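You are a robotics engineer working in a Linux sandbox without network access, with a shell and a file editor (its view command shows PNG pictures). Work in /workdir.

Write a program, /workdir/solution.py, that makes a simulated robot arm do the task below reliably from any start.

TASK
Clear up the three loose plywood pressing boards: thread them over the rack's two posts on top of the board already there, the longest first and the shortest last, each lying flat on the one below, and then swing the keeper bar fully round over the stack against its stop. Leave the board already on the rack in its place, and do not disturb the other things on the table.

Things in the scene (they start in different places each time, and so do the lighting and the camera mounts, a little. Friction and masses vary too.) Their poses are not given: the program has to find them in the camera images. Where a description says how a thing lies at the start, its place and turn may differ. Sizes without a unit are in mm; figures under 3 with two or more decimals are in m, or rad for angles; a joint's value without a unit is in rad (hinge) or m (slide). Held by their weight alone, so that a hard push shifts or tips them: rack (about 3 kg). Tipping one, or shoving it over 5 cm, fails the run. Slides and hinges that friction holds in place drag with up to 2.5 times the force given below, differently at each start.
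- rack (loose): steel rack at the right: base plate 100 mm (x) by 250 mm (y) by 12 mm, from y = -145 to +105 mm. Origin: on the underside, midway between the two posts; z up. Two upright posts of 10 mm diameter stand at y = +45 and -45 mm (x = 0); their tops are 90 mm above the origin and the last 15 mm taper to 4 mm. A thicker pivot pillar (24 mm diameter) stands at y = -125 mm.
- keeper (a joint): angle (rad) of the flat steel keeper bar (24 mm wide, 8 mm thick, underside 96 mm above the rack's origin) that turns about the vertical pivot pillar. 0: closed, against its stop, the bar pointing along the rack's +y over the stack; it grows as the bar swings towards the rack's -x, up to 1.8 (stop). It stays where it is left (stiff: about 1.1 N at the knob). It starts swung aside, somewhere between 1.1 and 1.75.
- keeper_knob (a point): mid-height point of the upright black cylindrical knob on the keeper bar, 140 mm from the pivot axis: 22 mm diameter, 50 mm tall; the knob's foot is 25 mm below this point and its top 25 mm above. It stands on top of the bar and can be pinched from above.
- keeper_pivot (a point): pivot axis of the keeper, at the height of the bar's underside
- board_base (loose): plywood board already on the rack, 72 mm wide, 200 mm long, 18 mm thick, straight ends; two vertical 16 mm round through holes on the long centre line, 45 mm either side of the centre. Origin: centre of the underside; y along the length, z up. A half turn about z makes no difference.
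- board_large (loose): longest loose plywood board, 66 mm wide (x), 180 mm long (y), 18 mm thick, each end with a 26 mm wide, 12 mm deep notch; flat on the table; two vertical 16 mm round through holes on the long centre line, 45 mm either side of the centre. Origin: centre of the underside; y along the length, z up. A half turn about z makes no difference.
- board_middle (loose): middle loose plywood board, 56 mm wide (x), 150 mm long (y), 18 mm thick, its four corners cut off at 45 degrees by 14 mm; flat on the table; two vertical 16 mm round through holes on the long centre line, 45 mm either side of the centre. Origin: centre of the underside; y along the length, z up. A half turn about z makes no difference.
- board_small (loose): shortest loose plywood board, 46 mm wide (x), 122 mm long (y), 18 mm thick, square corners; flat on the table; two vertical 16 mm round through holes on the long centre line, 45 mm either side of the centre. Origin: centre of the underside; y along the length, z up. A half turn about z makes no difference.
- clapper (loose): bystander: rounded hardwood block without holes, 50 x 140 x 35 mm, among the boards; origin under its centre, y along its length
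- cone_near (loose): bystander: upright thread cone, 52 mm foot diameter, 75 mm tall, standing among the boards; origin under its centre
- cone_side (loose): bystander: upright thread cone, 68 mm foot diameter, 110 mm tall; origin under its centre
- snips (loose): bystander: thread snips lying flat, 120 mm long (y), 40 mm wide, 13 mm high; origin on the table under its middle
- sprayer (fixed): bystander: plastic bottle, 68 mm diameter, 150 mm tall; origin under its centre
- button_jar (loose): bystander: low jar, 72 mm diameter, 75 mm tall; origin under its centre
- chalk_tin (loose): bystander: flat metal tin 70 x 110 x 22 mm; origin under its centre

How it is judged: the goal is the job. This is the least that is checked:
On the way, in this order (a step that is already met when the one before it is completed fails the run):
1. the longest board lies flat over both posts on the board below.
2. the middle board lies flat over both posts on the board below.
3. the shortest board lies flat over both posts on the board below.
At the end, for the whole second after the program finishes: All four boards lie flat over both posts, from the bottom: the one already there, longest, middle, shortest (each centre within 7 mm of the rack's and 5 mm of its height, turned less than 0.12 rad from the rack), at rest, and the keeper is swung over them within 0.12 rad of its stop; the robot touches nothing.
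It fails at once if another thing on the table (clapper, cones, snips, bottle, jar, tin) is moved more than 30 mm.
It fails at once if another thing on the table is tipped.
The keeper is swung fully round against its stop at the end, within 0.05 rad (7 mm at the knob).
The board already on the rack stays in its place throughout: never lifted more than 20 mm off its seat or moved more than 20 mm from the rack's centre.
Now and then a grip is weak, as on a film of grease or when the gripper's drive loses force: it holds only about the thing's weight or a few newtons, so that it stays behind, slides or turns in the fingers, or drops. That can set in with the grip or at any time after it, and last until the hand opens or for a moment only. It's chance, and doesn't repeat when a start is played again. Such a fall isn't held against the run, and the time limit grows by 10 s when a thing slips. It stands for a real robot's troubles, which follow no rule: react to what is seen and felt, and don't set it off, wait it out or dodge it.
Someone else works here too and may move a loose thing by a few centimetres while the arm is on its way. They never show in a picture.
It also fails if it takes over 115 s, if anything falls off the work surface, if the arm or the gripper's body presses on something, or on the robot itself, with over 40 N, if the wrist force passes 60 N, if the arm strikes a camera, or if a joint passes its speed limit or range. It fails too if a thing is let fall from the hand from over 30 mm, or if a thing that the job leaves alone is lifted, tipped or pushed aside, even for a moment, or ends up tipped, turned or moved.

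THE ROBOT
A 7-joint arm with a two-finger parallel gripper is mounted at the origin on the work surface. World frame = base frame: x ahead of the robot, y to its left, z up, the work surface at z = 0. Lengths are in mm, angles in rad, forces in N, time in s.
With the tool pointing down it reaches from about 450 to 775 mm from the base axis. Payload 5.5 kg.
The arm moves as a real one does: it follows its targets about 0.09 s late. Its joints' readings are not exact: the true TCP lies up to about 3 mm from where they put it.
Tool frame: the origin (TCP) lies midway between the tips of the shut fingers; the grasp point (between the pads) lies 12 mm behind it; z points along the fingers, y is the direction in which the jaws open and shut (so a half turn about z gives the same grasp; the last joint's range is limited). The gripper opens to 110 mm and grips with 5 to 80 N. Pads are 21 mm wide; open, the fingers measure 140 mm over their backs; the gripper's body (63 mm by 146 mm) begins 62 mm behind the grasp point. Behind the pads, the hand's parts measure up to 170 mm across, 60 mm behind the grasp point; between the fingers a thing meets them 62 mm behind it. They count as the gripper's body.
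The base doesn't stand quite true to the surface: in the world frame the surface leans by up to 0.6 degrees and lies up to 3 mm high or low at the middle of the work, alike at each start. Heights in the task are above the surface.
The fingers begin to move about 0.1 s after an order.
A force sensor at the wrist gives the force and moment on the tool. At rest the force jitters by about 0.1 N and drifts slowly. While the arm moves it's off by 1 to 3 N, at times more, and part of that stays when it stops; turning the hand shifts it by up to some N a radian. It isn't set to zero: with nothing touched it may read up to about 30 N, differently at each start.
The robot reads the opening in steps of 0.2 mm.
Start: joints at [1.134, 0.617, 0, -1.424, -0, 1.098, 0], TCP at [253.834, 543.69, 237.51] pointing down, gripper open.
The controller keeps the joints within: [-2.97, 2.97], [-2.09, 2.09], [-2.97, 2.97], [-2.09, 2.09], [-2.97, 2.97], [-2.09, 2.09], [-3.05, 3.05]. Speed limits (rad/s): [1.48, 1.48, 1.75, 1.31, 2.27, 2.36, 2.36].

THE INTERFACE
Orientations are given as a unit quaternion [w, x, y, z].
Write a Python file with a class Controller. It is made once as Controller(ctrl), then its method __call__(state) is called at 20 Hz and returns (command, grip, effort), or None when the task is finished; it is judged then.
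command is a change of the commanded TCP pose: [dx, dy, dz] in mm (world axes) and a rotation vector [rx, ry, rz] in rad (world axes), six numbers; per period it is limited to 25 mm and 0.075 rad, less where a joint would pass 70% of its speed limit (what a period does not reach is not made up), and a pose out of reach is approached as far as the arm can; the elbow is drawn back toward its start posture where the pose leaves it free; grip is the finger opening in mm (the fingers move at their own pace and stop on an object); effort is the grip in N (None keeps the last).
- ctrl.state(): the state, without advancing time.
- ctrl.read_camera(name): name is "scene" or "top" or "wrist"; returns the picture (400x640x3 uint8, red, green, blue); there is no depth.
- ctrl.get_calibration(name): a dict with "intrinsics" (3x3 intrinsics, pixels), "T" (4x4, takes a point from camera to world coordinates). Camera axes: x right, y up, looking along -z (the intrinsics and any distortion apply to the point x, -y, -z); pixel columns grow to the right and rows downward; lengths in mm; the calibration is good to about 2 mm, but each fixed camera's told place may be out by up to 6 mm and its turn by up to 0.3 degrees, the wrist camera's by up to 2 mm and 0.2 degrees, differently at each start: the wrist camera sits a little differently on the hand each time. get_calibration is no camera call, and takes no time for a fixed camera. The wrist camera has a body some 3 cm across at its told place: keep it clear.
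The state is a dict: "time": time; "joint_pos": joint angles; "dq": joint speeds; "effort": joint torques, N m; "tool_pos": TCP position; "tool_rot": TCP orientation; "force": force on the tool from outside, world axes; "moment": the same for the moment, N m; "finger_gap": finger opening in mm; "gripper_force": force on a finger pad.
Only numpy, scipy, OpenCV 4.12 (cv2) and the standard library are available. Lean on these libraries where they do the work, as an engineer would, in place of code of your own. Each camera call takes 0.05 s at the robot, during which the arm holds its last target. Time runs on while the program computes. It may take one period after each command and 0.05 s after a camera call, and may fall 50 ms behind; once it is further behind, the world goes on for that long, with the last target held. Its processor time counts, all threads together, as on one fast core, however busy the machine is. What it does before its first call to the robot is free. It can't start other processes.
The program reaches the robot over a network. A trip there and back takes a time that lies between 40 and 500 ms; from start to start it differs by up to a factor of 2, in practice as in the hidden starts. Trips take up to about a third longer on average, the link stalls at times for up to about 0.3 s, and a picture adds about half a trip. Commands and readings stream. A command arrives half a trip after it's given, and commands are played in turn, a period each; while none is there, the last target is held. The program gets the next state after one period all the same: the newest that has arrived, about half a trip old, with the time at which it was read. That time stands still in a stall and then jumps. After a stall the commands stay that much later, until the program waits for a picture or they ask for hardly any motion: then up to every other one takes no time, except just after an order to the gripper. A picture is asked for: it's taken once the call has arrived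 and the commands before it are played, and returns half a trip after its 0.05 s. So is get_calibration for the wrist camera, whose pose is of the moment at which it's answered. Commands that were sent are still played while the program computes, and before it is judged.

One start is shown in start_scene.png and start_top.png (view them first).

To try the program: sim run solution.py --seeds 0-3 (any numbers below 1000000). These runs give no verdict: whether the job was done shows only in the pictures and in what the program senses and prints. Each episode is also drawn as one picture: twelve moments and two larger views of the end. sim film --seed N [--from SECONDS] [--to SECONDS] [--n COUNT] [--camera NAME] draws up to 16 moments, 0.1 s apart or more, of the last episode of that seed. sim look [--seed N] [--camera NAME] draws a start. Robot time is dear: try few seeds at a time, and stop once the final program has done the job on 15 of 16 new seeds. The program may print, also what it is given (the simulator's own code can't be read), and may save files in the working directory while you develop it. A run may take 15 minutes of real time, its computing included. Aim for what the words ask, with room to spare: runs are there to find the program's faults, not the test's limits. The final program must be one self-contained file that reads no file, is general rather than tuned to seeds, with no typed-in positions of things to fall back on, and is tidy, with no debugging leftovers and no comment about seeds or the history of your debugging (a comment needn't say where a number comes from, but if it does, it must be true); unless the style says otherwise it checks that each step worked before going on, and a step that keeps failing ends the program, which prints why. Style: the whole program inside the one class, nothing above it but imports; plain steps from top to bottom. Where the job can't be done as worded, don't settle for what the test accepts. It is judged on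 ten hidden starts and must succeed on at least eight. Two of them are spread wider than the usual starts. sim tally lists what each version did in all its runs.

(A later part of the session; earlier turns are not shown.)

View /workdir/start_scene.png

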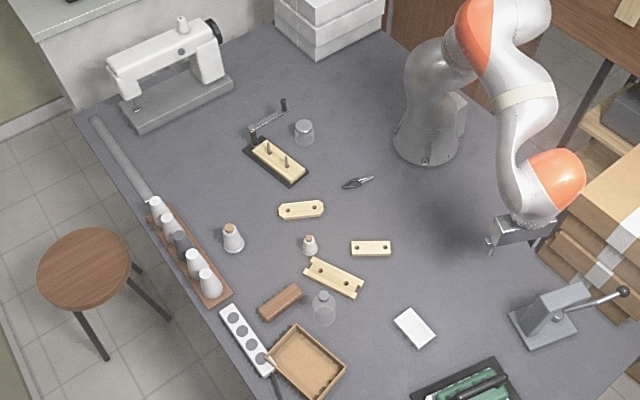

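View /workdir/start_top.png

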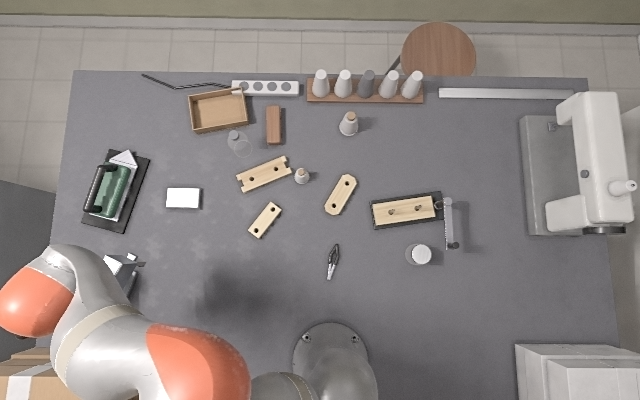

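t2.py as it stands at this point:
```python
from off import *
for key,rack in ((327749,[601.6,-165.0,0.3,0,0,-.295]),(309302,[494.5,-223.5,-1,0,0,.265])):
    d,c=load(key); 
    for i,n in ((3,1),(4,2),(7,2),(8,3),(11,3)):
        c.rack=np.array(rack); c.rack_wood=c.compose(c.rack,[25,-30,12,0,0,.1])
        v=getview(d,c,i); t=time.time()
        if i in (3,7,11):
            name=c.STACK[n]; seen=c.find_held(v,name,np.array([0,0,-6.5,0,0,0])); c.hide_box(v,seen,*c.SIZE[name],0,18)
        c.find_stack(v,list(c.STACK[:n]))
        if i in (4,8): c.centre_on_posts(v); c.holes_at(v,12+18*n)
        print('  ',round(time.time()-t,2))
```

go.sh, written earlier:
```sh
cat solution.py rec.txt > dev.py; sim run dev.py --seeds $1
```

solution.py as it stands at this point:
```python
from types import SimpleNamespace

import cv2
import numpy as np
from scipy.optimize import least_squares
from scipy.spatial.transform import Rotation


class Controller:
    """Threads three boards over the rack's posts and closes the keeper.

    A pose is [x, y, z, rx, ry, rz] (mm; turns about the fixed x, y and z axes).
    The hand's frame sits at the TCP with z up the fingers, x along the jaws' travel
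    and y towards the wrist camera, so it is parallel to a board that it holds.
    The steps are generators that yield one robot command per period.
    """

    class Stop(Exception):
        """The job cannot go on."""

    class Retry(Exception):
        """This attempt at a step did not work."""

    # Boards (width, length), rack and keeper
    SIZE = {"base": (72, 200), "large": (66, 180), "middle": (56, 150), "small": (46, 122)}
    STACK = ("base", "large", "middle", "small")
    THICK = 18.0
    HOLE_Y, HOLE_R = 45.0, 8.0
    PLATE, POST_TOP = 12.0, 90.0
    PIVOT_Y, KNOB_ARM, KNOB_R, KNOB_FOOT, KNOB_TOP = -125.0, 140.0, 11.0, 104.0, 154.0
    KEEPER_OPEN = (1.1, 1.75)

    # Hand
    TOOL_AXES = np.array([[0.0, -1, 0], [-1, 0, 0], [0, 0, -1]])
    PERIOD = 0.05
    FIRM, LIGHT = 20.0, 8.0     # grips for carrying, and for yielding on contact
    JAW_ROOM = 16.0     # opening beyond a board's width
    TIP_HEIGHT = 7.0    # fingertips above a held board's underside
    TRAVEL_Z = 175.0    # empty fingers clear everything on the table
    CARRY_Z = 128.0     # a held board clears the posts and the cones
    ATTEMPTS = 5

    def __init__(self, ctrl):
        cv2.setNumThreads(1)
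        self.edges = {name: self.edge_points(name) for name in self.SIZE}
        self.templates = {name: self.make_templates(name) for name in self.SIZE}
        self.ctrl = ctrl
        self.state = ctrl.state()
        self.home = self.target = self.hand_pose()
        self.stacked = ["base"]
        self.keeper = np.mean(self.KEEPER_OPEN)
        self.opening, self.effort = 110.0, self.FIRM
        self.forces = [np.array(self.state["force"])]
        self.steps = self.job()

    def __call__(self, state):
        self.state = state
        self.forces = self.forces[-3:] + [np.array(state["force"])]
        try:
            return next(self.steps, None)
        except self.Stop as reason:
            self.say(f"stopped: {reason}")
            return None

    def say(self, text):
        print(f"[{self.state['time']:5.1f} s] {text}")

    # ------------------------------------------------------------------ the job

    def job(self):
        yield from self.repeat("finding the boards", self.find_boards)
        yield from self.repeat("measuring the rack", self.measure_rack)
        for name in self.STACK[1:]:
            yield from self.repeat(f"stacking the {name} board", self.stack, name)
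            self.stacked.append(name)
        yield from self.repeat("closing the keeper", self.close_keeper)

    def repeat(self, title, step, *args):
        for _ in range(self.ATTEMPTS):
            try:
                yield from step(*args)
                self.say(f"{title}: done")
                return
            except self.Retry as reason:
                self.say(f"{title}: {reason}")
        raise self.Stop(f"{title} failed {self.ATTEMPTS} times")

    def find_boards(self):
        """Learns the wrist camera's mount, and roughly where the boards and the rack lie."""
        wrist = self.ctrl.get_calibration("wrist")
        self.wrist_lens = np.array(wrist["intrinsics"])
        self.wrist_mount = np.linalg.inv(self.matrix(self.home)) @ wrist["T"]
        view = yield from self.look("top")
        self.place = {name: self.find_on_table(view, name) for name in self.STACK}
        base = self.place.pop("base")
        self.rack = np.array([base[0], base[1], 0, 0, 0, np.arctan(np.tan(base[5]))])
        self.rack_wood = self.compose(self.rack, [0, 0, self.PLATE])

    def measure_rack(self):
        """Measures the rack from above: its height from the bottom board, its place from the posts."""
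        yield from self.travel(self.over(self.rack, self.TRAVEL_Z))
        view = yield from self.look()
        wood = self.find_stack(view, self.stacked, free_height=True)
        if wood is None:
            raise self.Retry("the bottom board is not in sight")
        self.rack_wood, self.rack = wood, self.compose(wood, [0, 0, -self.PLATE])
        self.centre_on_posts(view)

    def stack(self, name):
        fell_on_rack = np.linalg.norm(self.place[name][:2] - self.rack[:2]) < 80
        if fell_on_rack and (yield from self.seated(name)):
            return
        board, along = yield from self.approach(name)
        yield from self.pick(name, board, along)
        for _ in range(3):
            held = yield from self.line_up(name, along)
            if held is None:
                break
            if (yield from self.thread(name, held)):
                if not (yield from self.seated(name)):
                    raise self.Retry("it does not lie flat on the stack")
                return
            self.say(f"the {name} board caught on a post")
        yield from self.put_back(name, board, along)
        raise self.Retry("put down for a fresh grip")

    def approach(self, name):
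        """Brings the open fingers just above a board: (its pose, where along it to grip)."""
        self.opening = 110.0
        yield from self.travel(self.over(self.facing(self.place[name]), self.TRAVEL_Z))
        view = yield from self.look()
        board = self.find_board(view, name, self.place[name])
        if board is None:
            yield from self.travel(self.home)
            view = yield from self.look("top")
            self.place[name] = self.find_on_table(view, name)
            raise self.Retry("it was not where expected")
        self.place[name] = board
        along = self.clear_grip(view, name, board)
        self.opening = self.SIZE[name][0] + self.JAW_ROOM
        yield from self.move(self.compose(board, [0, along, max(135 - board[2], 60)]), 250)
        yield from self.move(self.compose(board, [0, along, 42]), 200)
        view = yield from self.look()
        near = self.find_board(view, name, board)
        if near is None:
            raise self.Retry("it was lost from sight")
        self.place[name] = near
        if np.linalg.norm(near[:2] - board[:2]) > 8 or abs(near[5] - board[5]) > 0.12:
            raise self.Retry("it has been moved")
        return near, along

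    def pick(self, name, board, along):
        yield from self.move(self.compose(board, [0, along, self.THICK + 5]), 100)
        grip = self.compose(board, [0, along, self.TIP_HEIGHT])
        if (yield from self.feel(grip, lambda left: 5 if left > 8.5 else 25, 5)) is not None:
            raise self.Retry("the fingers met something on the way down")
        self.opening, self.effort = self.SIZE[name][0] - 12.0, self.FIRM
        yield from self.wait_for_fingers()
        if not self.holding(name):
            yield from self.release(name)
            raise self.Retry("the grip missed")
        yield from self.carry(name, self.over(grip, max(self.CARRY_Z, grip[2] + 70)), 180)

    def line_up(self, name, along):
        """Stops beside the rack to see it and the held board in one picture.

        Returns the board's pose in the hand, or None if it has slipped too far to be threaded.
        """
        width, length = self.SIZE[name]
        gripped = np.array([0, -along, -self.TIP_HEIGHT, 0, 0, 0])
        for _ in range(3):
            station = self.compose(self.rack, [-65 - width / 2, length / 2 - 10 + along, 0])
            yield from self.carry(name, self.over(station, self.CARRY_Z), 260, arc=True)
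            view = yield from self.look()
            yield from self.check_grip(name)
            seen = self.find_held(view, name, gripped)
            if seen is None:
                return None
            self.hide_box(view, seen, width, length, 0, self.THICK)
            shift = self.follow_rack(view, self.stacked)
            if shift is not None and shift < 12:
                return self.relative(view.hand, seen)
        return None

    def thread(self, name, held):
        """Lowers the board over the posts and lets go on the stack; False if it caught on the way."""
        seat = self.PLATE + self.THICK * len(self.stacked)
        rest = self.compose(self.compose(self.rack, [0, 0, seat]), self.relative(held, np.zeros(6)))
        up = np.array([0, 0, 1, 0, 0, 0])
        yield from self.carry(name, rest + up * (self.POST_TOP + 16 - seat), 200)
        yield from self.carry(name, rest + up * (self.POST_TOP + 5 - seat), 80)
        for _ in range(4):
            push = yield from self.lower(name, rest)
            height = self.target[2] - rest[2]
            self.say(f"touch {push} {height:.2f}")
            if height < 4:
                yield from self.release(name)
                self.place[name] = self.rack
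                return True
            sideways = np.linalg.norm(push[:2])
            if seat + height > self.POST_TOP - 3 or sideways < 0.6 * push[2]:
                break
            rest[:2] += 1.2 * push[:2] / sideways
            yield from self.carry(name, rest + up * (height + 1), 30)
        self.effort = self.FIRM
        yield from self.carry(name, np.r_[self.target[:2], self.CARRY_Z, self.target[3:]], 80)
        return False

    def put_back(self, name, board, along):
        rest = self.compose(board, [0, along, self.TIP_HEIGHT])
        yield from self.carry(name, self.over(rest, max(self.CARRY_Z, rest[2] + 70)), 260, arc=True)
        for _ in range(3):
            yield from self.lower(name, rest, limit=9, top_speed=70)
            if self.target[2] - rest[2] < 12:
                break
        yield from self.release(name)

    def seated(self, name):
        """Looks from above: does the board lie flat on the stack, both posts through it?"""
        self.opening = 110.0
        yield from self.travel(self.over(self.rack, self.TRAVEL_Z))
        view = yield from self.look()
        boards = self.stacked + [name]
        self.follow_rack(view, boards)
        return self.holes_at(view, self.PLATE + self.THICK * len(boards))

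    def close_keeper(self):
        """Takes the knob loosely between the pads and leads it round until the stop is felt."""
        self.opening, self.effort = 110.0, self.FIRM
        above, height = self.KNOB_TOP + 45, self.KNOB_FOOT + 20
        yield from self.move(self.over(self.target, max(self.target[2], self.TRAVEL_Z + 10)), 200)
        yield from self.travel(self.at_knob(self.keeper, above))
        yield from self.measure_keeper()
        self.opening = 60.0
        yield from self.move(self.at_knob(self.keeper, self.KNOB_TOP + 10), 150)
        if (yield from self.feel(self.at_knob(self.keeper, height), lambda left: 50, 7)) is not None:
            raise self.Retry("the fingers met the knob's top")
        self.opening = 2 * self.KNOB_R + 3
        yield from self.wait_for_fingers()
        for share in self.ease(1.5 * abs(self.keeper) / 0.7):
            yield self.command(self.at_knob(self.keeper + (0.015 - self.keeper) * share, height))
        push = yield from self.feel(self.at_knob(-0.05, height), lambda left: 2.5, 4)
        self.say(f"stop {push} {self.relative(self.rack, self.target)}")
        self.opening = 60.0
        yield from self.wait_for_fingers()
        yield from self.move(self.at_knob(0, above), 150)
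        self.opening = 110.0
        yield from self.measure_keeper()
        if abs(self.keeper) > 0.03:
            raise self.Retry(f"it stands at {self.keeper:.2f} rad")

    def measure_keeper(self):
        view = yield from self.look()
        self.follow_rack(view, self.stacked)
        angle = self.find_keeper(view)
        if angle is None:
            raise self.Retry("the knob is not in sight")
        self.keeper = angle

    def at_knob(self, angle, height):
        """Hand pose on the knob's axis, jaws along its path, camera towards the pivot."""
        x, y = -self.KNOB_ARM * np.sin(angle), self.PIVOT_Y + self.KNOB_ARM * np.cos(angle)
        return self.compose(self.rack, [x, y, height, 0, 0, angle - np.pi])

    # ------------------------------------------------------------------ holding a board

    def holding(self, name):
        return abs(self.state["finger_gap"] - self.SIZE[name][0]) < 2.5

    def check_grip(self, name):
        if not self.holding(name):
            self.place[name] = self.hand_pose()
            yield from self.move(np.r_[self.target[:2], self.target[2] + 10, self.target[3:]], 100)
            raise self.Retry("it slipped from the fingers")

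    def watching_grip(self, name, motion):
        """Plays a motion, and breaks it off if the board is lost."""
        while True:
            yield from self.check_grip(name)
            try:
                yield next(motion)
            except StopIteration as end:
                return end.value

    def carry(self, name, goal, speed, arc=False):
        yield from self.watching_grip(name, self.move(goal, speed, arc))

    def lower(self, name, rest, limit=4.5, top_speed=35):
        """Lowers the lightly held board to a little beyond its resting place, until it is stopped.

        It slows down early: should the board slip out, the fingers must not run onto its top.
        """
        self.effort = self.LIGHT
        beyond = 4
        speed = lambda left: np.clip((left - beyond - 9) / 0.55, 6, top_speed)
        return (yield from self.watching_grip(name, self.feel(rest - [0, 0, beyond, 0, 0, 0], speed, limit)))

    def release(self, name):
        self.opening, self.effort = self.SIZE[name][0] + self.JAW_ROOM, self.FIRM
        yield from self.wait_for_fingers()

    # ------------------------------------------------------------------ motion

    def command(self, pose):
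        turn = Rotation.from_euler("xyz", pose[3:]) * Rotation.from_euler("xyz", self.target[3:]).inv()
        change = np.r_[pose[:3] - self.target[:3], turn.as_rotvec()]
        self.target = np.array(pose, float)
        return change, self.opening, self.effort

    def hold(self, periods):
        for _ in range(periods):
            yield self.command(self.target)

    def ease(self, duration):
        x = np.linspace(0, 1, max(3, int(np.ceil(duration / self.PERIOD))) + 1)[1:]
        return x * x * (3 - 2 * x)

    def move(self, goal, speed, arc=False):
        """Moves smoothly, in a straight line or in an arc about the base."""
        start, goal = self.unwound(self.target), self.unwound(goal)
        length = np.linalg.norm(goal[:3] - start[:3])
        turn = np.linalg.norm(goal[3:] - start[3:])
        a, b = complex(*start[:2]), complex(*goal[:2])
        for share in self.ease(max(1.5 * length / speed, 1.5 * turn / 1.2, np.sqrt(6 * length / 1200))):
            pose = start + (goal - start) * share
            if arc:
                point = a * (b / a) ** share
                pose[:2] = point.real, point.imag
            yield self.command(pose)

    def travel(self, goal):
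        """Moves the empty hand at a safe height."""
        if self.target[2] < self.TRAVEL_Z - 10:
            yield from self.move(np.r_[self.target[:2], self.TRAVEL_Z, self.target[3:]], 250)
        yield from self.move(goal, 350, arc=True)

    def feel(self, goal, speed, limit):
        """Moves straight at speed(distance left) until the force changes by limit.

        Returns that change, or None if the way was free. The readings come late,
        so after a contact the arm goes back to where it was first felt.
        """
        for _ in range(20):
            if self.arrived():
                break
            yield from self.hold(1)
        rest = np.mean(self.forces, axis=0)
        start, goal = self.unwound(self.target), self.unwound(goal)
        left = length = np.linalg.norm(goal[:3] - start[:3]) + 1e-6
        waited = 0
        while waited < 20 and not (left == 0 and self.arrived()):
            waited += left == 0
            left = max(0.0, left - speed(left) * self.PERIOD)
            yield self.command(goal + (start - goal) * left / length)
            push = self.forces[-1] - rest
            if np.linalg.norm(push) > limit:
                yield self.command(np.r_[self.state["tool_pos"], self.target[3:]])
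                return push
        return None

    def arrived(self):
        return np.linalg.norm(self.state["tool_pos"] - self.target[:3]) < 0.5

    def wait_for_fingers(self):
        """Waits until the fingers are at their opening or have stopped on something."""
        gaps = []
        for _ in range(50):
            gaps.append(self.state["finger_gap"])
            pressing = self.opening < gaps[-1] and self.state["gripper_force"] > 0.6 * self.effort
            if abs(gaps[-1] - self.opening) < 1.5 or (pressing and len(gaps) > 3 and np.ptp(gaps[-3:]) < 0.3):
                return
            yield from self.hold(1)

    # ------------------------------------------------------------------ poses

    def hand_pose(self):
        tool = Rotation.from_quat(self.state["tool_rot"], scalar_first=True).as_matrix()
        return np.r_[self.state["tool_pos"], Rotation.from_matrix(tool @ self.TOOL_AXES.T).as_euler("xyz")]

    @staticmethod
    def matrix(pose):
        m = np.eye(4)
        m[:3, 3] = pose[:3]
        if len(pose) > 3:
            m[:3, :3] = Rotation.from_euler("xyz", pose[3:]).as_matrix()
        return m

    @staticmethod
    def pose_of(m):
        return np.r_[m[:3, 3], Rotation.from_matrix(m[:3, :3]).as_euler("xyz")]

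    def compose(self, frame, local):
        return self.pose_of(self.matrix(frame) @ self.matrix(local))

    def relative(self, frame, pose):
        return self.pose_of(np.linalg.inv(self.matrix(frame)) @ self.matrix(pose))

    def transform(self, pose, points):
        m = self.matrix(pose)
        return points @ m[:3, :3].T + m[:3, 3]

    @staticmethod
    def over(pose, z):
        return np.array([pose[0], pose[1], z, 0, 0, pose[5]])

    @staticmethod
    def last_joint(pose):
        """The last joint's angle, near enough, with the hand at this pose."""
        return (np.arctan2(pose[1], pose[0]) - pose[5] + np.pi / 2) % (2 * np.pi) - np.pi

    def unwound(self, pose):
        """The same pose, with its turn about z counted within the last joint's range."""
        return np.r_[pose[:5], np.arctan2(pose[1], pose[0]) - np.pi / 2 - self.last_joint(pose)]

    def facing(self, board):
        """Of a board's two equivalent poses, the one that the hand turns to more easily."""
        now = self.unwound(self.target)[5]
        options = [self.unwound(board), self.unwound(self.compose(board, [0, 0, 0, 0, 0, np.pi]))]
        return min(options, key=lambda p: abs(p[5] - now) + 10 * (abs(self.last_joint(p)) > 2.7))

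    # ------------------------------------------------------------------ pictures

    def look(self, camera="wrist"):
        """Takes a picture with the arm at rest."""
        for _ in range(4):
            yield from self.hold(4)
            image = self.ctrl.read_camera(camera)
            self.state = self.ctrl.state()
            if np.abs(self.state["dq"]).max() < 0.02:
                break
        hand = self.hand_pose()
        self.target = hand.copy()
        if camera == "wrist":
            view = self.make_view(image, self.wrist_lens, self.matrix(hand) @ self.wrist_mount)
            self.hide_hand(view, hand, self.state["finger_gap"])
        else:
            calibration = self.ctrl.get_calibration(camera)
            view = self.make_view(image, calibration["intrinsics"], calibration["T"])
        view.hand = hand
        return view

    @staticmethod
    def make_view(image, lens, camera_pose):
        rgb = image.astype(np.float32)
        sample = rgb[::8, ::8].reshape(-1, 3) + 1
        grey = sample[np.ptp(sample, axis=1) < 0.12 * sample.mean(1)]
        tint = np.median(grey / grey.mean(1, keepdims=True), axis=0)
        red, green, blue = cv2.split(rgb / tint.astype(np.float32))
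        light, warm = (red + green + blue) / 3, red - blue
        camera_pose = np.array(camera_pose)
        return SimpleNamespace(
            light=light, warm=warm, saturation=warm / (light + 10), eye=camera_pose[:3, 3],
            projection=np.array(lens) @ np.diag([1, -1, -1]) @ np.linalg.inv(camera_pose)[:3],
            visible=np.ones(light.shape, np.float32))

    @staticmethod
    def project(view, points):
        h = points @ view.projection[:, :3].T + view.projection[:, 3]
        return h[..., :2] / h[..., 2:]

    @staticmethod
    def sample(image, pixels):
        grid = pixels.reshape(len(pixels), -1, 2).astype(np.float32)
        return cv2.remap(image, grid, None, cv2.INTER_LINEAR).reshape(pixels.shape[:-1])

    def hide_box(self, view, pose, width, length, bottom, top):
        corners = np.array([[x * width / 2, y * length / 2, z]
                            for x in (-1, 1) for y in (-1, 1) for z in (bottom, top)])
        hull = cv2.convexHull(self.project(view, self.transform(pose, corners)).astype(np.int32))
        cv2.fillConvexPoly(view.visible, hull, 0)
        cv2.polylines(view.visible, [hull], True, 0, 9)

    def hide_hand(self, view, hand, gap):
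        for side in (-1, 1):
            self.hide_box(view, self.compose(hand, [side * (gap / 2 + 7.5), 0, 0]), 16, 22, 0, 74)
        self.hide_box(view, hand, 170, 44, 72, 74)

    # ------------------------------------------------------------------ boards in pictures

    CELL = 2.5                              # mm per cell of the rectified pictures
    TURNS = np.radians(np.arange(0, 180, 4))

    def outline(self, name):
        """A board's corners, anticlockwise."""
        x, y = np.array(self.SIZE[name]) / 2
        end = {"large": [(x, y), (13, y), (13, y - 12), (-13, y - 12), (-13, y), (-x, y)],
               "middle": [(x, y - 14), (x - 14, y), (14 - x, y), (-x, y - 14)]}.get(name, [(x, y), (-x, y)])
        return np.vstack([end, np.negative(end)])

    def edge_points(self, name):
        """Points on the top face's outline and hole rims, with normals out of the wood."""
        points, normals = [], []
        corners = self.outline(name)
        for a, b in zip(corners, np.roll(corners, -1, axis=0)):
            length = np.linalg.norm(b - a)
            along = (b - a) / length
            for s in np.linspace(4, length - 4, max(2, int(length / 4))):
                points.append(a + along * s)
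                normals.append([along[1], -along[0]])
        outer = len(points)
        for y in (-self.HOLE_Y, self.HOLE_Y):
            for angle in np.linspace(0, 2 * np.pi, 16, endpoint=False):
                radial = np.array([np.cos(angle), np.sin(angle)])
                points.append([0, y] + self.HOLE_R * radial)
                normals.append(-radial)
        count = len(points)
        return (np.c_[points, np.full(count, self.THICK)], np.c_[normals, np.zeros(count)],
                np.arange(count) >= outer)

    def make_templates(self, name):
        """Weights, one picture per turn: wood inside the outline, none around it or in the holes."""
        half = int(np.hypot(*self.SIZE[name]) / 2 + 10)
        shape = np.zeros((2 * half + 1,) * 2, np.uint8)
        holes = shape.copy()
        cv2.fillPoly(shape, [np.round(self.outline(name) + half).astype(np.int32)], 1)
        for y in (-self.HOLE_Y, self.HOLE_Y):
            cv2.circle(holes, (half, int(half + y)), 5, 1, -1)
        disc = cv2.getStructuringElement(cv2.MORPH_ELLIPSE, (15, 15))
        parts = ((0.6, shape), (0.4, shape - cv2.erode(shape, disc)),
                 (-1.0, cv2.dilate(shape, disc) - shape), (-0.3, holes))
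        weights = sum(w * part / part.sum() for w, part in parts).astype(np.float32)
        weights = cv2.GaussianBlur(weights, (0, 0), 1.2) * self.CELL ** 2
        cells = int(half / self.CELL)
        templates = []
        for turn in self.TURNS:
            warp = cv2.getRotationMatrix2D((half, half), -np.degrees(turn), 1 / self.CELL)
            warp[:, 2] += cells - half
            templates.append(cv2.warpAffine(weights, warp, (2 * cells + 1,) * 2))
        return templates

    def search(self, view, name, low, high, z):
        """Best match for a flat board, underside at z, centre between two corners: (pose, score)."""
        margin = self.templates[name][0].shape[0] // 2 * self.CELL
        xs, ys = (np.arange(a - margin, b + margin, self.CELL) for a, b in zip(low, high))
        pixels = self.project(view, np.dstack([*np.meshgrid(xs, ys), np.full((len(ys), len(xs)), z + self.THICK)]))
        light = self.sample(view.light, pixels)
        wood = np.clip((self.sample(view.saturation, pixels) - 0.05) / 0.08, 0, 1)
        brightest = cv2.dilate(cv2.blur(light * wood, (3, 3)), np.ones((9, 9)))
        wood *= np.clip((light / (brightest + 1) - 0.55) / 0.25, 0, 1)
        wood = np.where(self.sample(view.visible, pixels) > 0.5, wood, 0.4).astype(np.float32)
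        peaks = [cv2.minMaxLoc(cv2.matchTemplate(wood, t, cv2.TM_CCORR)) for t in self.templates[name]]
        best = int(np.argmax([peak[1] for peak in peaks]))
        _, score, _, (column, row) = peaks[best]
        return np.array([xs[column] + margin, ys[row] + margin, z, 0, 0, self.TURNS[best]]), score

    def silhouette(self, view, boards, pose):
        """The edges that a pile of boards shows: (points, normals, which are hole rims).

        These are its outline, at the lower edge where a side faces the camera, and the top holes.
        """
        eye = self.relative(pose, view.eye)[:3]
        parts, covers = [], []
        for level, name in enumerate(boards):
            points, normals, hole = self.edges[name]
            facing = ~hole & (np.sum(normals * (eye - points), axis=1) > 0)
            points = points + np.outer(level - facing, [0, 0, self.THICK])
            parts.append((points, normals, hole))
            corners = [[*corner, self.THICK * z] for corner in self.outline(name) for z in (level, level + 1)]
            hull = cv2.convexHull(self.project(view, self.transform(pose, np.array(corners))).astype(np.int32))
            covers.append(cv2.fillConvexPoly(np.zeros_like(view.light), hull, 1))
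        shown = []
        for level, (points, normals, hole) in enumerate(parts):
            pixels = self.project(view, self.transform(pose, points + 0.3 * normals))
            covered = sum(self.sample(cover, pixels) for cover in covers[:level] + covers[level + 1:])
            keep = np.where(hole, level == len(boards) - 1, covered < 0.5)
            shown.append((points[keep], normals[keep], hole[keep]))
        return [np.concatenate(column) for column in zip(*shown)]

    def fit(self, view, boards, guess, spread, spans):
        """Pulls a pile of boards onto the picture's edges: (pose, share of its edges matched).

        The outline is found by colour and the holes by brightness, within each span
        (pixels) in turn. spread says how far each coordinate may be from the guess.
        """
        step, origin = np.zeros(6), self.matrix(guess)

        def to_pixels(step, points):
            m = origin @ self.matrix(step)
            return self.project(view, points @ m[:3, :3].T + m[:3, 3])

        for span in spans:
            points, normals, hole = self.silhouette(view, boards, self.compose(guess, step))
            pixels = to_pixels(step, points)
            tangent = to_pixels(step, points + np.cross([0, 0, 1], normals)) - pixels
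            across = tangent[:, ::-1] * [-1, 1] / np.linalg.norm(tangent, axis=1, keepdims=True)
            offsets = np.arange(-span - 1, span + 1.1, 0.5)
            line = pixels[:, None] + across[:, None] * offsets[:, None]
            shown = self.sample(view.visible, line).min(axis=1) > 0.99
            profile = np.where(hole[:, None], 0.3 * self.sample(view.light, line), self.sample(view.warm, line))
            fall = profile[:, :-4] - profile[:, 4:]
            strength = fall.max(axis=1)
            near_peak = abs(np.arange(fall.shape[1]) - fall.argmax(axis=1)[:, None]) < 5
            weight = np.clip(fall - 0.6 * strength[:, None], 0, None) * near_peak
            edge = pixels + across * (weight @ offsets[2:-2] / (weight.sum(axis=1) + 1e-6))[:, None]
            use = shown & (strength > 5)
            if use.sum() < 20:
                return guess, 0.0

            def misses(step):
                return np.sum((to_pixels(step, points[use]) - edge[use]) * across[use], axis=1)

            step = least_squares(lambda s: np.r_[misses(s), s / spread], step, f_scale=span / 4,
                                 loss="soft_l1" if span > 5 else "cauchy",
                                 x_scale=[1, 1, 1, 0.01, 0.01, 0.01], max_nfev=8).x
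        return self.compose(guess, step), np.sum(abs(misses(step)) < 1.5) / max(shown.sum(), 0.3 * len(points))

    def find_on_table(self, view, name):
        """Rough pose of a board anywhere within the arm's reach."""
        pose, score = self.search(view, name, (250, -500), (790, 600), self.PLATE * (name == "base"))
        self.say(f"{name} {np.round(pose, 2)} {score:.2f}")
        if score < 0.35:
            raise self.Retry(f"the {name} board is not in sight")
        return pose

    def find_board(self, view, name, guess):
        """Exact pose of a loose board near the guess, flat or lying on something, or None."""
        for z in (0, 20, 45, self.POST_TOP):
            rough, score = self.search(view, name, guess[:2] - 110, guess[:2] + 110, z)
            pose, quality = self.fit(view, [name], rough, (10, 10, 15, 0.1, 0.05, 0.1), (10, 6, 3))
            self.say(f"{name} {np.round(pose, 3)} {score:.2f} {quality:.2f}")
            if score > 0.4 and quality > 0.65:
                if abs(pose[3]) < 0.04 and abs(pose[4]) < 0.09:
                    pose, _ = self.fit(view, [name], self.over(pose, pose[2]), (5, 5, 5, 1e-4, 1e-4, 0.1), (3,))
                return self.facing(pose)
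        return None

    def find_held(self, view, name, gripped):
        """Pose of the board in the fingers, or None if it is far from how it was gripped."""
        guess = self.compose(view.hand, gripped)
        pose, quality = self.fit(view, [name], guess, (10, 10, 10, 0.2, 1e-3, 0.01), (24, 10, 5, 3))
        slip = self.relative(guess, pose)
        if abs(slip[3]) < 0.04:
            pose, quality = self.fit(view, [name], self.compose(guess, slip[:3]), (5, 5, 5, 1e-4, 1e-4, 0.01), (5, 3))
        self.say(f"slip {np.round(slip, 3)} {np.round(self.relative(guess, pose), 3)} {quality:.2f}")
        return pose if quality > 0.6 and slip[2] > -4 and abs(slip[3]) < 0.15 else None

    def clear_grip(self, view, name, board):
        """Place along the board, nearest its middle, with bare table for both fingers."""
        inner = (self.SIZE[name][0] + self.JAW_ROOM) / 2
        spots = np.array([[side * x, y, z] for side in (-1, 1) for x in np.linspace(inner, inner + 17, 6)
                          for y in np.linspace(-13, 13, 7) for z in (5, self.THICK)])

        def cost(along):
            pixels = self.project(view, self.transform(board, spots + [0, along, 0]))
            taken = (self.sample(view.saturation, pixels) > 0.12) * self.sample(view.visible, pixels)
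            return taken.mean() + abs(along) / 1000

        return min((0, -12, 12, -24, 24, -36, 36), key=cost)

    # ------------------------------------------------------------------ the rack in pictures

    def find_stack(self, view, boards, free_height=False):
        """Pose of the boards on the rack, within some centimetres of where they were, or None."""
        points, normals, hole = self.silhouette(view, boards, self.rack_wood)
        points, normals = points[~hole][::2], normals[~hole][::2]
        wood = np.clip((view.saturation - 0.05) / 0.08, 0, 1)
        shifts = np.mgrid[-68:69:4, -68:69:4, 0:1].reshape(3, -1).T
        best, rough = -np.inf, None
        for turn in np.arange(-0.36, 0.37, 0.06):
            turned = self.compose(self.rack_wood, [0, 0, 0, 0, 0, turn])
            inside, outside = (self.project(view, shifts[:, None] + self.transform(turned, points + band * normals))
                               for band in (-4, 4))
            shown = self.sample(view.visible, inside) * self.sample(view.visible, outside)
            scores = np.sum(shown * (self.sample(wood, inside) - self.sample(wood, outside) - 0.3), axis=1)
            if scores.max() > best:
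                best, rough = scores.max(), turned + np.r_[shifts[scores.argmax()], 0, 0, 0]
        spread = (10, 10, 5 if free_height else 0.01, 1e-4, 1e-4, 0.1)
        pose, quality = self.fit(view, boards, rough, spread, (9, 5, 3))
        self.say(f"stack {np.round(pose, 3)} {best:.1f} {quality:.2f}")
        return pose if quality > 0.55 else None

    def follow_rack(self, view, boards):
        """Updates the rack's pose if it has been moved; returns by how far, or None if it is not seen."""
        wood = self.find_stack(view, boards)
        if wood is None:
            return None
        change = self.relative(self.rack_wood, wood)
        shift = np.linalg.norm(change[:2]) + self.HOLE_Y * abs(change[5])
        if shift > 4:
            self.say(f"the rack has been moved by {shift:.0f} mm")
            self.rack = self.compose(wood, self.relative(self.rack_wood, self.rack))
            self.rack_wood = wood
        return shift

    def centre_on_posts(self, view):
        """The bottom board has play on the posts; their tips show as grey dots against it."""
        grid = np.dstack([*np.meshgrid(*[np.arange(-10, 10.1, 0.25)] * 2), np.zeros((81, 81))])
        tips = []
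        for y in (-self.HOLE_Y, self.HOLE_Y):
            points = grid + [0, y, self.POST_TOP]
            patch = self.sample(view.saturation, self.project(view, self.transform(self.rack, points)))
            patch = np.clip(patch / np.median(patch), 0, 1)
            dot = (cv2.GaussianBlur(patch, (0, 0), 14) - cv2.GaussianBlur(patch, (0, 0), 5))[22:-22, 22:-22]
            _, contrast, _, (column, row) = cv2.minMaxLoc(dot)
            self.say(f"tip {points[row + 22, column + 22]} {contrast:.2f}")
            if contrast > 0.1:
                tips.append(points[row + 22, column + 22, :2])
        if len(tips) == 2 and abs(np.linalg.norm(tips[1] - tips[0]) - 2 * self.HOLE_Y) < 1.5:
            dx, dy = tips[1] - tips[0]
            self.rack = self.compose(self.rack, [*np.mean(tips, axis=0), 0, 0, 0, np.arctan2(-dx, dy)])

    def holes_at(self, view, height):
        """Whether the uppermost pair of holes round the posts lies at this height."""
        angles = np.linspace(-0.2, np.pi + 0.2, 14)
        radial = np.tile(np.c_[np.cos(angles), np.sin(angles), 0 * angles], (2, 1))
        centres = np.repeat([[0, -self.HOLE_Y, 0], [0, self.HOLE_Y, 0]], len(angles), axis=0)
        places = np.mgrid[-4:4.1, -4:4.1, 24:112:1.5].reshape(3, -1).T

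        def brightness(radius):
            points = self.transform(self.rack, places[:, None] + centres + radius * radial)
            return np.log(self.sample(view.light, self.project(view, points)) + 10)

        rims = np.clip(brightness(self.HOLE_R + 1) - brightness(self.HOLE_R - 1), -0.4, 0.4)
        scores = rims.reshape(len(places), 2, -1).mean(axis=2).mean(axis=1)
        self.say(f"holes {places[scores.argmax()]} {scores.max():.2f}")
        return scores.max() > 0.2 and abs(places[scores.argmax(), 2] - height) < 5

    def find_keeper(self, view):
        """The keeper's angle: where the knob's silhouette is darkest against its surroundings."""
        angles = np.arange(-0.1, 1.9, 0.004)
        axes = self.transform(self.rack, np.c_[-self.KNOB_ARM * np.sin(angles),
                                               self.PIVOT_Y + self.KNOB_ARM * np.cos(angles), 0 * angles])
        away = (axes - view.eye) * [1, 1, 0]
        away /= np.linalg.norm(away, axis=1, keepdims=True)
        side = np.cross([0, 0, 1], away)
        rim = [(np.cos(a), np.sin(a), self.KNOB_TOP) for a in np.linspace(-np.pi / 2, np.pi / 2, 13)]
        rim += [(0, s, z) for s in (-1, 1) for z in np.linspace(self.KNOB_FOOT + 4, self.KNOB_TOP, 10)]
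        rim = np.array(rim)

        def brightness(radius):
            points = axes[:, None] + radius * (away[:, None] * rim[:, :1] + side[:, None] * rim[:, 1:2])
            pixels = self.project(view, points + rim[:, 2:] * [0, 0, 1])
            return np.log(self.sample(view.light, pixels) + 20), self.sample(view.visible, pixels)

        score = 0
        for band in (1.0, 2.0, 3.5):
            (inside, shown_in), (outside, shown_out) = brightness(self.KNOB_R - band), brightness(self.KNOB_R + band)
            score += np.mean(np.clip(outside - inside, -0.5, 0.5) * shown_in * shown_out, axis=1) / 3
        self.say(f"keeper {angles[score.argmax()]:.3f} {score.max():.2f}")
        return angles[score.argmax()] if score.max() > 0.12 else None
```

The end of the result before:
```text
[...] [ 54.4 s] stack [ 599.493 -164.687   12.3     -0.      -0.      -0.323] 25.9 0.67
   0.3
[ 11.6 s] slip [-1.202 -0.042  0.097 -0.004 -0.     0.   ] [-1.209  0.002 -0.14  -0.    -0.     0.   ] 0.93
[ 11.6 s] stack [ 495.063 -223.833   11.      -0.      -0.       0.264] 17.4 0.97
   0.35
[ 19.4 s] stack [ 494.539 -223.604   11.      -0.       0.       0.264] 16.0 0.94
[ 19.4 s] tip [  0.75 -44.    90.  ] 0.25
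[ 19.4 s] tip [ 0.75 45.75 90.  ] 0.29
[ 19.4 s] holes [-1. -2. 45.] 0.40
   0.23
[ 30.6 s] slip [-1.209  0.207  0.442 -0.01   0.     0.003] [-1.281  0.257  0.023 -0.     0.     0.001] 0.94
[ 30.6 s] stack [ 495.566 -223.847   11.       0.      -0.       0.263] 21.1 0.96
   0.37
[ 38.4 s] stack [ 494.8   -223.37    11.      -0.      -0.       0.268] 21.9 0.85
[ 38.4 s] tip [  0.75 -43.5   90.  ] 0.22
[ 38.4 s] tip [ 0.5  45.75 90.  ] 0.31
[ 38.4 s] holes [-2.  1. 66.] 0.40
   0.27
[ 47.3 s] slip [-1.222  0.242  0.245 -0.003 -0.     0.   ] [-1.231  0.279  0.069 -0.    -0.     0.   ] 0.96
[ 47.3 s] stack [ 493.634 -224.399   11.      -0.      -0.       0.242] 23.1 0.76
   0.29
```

```bash
cd /workdir; cat > ed.py <<'E'
s=open('solution.py').read()
def between(a,b,new):
    global s
    i=s.index(a); j=s.index(b,i) if b else len(s); s=s[:i]+new+s[j:]; open('solution.py','w').write(s)
def rep(a,b):
    global s
    assert s.count(a)==1,(a,s.count(a)); s=s.replace(a,b); open('solution.py','w').write(s)
E
python3 - <<'E'
from ed import *
rep('''        rims = np.clip(brightness(self.HOLE_R + 1) - brightness(self.HOLE_R - 1), -0.4, 0.4)
        scores = rims.reshape(len(places), 2, -1).mean(axis=2).mean(axis=1)
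''','''        scores = np.tanh(brightness(self.HOLE_R + 0.8) - brightness(self.HOLE_R - 0.8)).mean(axis=1)
''')
rep('''        self.follow_rack(view, boards)
        return''','''        self.follow_rack(view, boards)
        self.centre_on_posts(view)
        return''')
E
python3 t2.py | grep holes; sh go.sh 1-3
```

```text
[ 19.1 s] holes [ 0.  -1.  46.5] 0.73
[ 42.6 s] holes [-2.  1. 66.] 0.70
[ 19.4 s] holes [ 0.  -1.  49.5] 0.62
[ 38.4 s] holes [-2.  0. 66.] 0.63
seed 1: ran (76.38 s, 1.96 s of it while the program computed)
  peaks (forces smoothed over 0.04 s; joint_speed as a share of its limit): {'wrist_N': 15.41, 'joint_speed': 0.55}
  printed:
    [  0.7 s] base [ 490.   -215.     12.      0.      0.      0.28] 0.82
    [  0.7 s] large [515.    92.5    0.     0.     0.     0.91] 0.70
    [  0.7 s] middle [562.5  245.     0.     0.     0.     2.37] 0.74
    [  0.7 s] small [435.    10.     0.     0.     0.     0.56] 0.74
    [  0.7 s] finding the boards: done
    [  5.1 s] stack [ 495.013 -223.144   12.02     0.       0.       0.266] 29.6 0.96
    [  5.1 s] tip [  0.25 -43.25  90.  ] 0.26
    [  5.1 s] tip [ 0.25 45.5  90.  ] 0.28
    [  5.1 s] measuring the rack: done
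    [  7.3 s] large [521.353  82.278   1.234  -0.004   0.017   0.927] 0.77 0.95
    [  9.1 s] large [521.442  82.648   0.656   0.001   0.003   0.926] 0.55 0.99
    [ 15.9 s] slip [-1.151 -0.01   0.004 -0.002 -0.     0.001] [-1.157  0.013 -0.133 -0.    -0.     0.001] 0.93
    [ 15.9 s] stack [ 494.419 -223.863   12.02    -0.       0.       0.263] 18.2 0.96
    [ 22.2 s] touch [-0.596  0.6    8.239] -0.72
    [ 24.3 s] stack [ 494.21  -223.16    12.02     0.       0.       0.267] 20.3 0.89
    [ 24.3 s] tip [  0.   -44.25  90.  ] 0.21
    [ 24.3 s] tip [ 0.  44.5 90. ] 0.26
    [ 24.3 s] holes [ 0.  0. 48.] 0.62
    [ 24.3 s] stacking the large board: done
    [ 27.1 s] middle [565.81  236.345   1.772  -0.007   0.004   2.404] 0.81 1.00
    [ 29.0 s] middle [565.888 236.649   0.801   0.     -0.011   2.405] 0.65 1.00
    [ 36.7 s] slip [-1.017 -0.041  1.725 -0.034  0.     0.005] [-1.218  0.169  0.212 -0.     0.     0.002] 0.94
    [ 36.7 s] stack [ 494.739 -223.604   12.02    -0.      -0.       0.261] 20.1 0.88
    [ 42.4 s] touch [-2.143 -0.025  8.127] -0.78
    [ 44.5 s] stack [ 494.919 -222.982   12.02     0.       0.       0.267] 21.1 0.93
    [ 44.5 s] tip [  0.  -44.5  90. ] 0.22
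    [ 44.5 s] tip [ 0.   44.25 90.  ] 0.29
    [ 44.5 s] holes [ 0.   1.  67.5] 0.64
    [ 44.5 s] stacking the middle board: done
    [ 46.3 s] small [439.509   1.378   1.083  -0.007   0.016   0.592] 0.75 0.97
    [ 48.1 s] small [439.378   1.533   0.191  -0.001   0.035   0.592] 0.70 0.99
    [ 54.3 s] slip [-1.222  0.205  0.512 -0.005 -0.    -0.   ] [-1.24   0.233  0.263 -0.    -0.    -0.001] 1.00
    [ 54.3 s] stack [ 494.598 -223.852   12.02    -0.      -0.       0.259] 23.3 0.88
    [ 59.3 s] touch [-4.081  1.517 15.94 ] -0.40
    [ 61.3 s] stack [ 494.778 -222.422   12.02    -0.       0.       0.267] 21.6 0.99
    [ 61.3 s] tip [  0.   -44.75  90.  ] 0.32
    [ 61.3 s] tip [ 0.  44.5 90. ] 0.38
    [ 61.3 s] holes [ 0.   0.  82.5] 0.67
    [ 61.3 s] stacking the small board: done
    [ 64.3 s] stack [ 494.941 -220.705   12.02     0.      -0.       0.265] 28.5 0.99
    [ 64.3 s] keeper 1.456 0.32
    [ 72.8 s] stop [-3.473 -0.984  2.219] [  2.893  15.036 123.934   0.      0.      3.114]
    [ 74.8 s] stack [ 496.641 -219.595   12.02     0.      -0.       0.263] 26.8 0.76
    [ 74.8 s] the rack has been moved by 4 mm
    [ 74.8 s] keeper 0.004 0.28
    [ 74.8 s] closing the keeper: done
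    saved 309302
seed 2: ran (75.7 s, 2.24 s of it while the program computed)
  peaks (forces smoothed over 0.04 s; joint_speed as a share of its limit): {'wrist_N': 16.39, 'joint_speed': 0.59}; upsets: ['board_large was moved 19 mm at 7.8 s']
  printed:
    [  0.6 s] base [ 677.5  -165.     12.      0.      0.      2.86] 0.73
    [  0.6 s] large [335.  372.5   0.    0.    0.    0.7] 0.75
    [  0.6 s] middle [632.5   52.5    0.     0.     0.     2.23] 0.76
    [  0.6 s] small [655.   205.     0.     0.     0.     1.19] 0.73
    [  0.6 s] finding the boards: done
    [  5.3 s] stack [ 670.87  -163.907   12.133    0.       0.      -0.251] 37.3 0.96
    [  5.3 s] tip [  0.   -44.25  90.  ] 0.26
    [  5.3 s] tip [ 0.   44.75 90.  ] 0.25
    [  5.3 s] measuring the rack: done
    [  8.7 s] large [345.376 359.652   1.152  -0.001   0.012   0.672] 0.77 0.93
    [ 10.5 s] large [345.111 359.785   0.872   0.003   0.007   0.673] 0.57 0.98
    [ 18.2 s] slip [ 0.388  0.124 -0.531  0.003 -0.    -0.001] [ 0.421  0.091 -0.384  0.    -0.    -0.001] 0.77
    [ 18.2 s] stack [ 669.408 -163.92    12.133    0.       0.      -0.258] 24.5 0.94
    [ 24.7 s] touch [-2.018 -0.269 11.491] -1.23
    [ 26.9 s] stack [ 670.691 -163.931   12.133    0.       0.      -0.254] 28.0 0.93
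    [ 26.9 s] tip [  0.   -44.75  90.  ] 0.25
    [ 26.9 s] tip [-0.25 44.25 90.  ] 0.27
    [ 26.9 s] holes [ 0.   0.  46.5] 0.73
    [ 26.9 s] stacking the large board: done
    [ 28.5 s] middle [624.315  51.818  -0.289   0.009  -0.014   2.216] 0.82 0.96
    [ 30.2 s] middle [624.432  52.201  -0.269  -0.003  -0.011   2.216] 0.67 0.99
    [ 36.2 s] slip [ 0.685 -0.032  0.658 -0.02   0.     0.005] [ 0.417  0.008 -0.141 -0.     0.    -0.   ] 0.89
    [ 36.2 s] stack [ 670.028 -164.529   12.133   -0.      -0.      -0.257] 25.9 0.95
    [ 42.0 s] touch [-3.116  0.7    8.622] -1.37
    [ 44.0 s] stack [ 671.004 -163.935   12.133    0.       0.      -0.252] 33.6 0.97
    [ 44.0 s] tip [  0.   -44.25  90.  ] 0.22
    [ 44.0 s] tip [ 0.  44.5 90. ] 0.35
    [ 44.0 s] holes [ 0.   0.  64.5] 0.70
    [ 44.0 s] stacking the middle board: done
    [ 46.4 s] small [649.403 205.516   0.871  -0.009   0.017   1.218] 0.78 0.95
    [ 48.1 s] small [649.547 204.212  -0.264  -0.005   0.065   1.218] 0.65 0.98
    [ 54.8 s] slip [ 0.635  0.486  1.941 -0.026 -0.     0.002] [ 0.497  0.567  0.768 -0.     0.    -0.001] 0.94
    [ 54.8 s] stack [ 669.598 -164.822   12.133   -0.      -0.      -0.26 ] 27.1 0.92
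    [ 60.0 s] touch [-1.84   0.087  9.153] -0.76
    [ 61.9 s] stack [ 671.032 -163.779   12.133    0.      -0.      -0.252] 32.2 1.00
    [ 61.9 s] tip [  0.   -44.75  90.  ] 0.33
    [ 61.9 s] tip [ 0.  44.5 90. ] 0.44
    [ 61.9 s] holes [ 0.   0.  82.5] 0.74
    [ 61.9 s] stacking the small board: done
    [ 64.9 s] stack [ 668.851 -163.944   12.132    0.      -0.      -0.249] 27.4 0.90
    [ 64.9 s] keeper 1.296 0.38
    [ 72.2 s] stop [-3.198  1.228  2.326] [  0.967  14.942 124.018   0.      0.      3.127]
    [ 74.1 s] stack [ 670.348 -160.615   12.133   -0.      -0.      -0.254] 27.9 0.73
    [ 74.1 s] keeper 0.012 0.42
    [ 74.1 s] closing the keeper: done
    saved 320552
seed 3: ran (84.99 s, 1.94 s of it while the program computed)
  peaks (forces smoothed over 0.04 s; joint_speed as a share of its limit): {'wrist_N': 17.9, 'joint_speed': 0.51}; upsets: ['board_large was moved 25 mm at 2.5 s']
  printed:
    [  0.6 s] base [ 567.5  -190.     12.      0.      0.      0.07] 0.79
    [  0.6 s] large [450.   152.5    0.     0.     0.     1.26] 0.70
    [  0.6 s] middle [397.5  300.     0.     0.     0.     1.61] 0.62
    [  0.6 s] small [577.5  367.5    0.     0.     0.     2.51] 0.56
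    [  0.6 s] finding the boards: done
    [  4.9 s] stack [ 565.716 -185.636   12.639    0.       0.       0.045] 33.1 0.96
    [  4.9 s] tip [  1.25 -43.25  90.  ] 0.22
    [  4.9 s] tip [ 1.   45.25 90.  ] 0.27
    [  4.9 s] measuring the rack: done
    [  7.1 s] large [434.982 176.85    2.138   0.003   0.003   1.279] 0.81 0.98
    [  8.9 s] large [434.608 176.758   1.136  -0.001   0.016   1.28 ] 0.59 1.00
    [ 15.5 s] slip [ 0.408 -0.013  0.074 -0.008  0.     0.002] [ 0.347  0.085 -0.33  -0.     0.     0.001] 0.97
    [ 15.5 s] stack [ 564.755 -186.103   12.639    0.       0.       0.042] 23.5 0.93
    [ 21.7 s] touch [-1.438 -0.487  5.823] -0.95
    [ 23.7 s] stack [ 565.753 -185.393   12.639    0.       0.       0.045] 32.9 0.94
    [ 23.7 s] tip [ -0.25 -44.25  90.  ] 0.23
    [ 23.7 s] tip [ 0.  44.5 90. ] 0.28
    [ 23.7 s] holes [ 0.  0. 48.] 0.75
    [ 23.7 s] stacking the large board: done
    [ 26.6 s] middle [393.232 303.628   2.774   0.008   0.007   1.566] 0.80 1.00
    [ 28.3 s] middle [393.175 303.596   1.347  -0.      0.013   1.567] 0.64 1.00
    [ 35.7 s] slip [ 0.53   0.171  0.905 -0.026  0.     0.004] [ 0.308  0.272 -0.114 -0.     0.    -0.   ] 0.87
    [ 35.7 s] stack [ 565.518 -185.88    12.639    0.       0.       0.047] 25.0 0.94
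    [ 40.5 s] touch [-4.492  0.802 15.694] 4.26
    [ 41.8 s] the middle board caught on a post
    [ 43.1 s] slip [ 0.515  0.355 -3.519 -0.02   0.     0.004] [ 0.363  0.373 -4.143 -0.     0.     0.001] 0.84
    [ 43.1 s] stack [ 565.754 -185.888   12.639    0.       0.       0.048] 25.2 0.93
    [ 48.8 s] touch [-0.475  0.716  5.838] -0.69
    [ 50.7 s] stack [ 565.68  -185.324   12.639    0.       0.       0.045] 29.4 0.86
    [ 50.7 s] tip [  0.   -44.75  90.  ] 0.25
    [ 50.7 s] tip [-0.25 44.25 90.  ] 0.32
    [ 50.7 s] holes [ 0.  1. 66.] 0.72
    [ 50.7 s] stacking the middle board: done
    [ 53.8 s] small [573.882 370.63    1.154   0.024  -0.018   2.524] 0.76 0.97
    [ 55.5 s] small [573.873 371.166   1.231   0.006  -0.048   2.524] 0.71 0.98
    [ 63.4 s] slip [ 0.503  0.302  1.391 -0.026 -0.     0.002] [ 0.374  0.393  0.388 -0.     0.    -0.   ] 0.92
    [ 63.4 s] stack [ 565.728 -185.832   12.639    0.       0.       0.044] 27.7 0.89
    [ 68.5 s] touch [-3.     0.685 10.562] -0.73
    [ 70.5 s] stack [ 565.899 -185.089   12.639   -0.       0.       0.044] 29.4 0.96
    [ 70.5 s] tip [  0.   -44.75  90.  ] 0.36
    [ 70.5 s] tip [ 0.25 44.75 90.  ] 0.41
    [ 70.5 s] holes [ 0.  0. 84.] 0.69
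    [ 70.5 s] stacking the small board: done
    [ 73.5 s] stack [ 565.776 -185.893   12.64     0.       0.       0.043] 30.1 1.00
    [ 73.5 s] keeper 1.596 0.29
    [ 81.5 s] stop [-3.712  0.844  2.449] [  1.143  14.849 124.042   0.      0.      3.127]
    [ 83.4 s] stack [ 565.168 -184.886   12.639    0.       0.       0.044] 26.5 0.71
    [ 83.4 s] keeper 0.004 0.35
    [ 83.4 s] closing the keeper: done
    saved 334637
seed 1 drawn, picture: /workdir/pics/film_6_1.png
seed 2 drawn, picture: /workdir/pics/film_6_2.png
seed 3 drawn, picture: /workdir/pics/film_6_3.png
3 run
```

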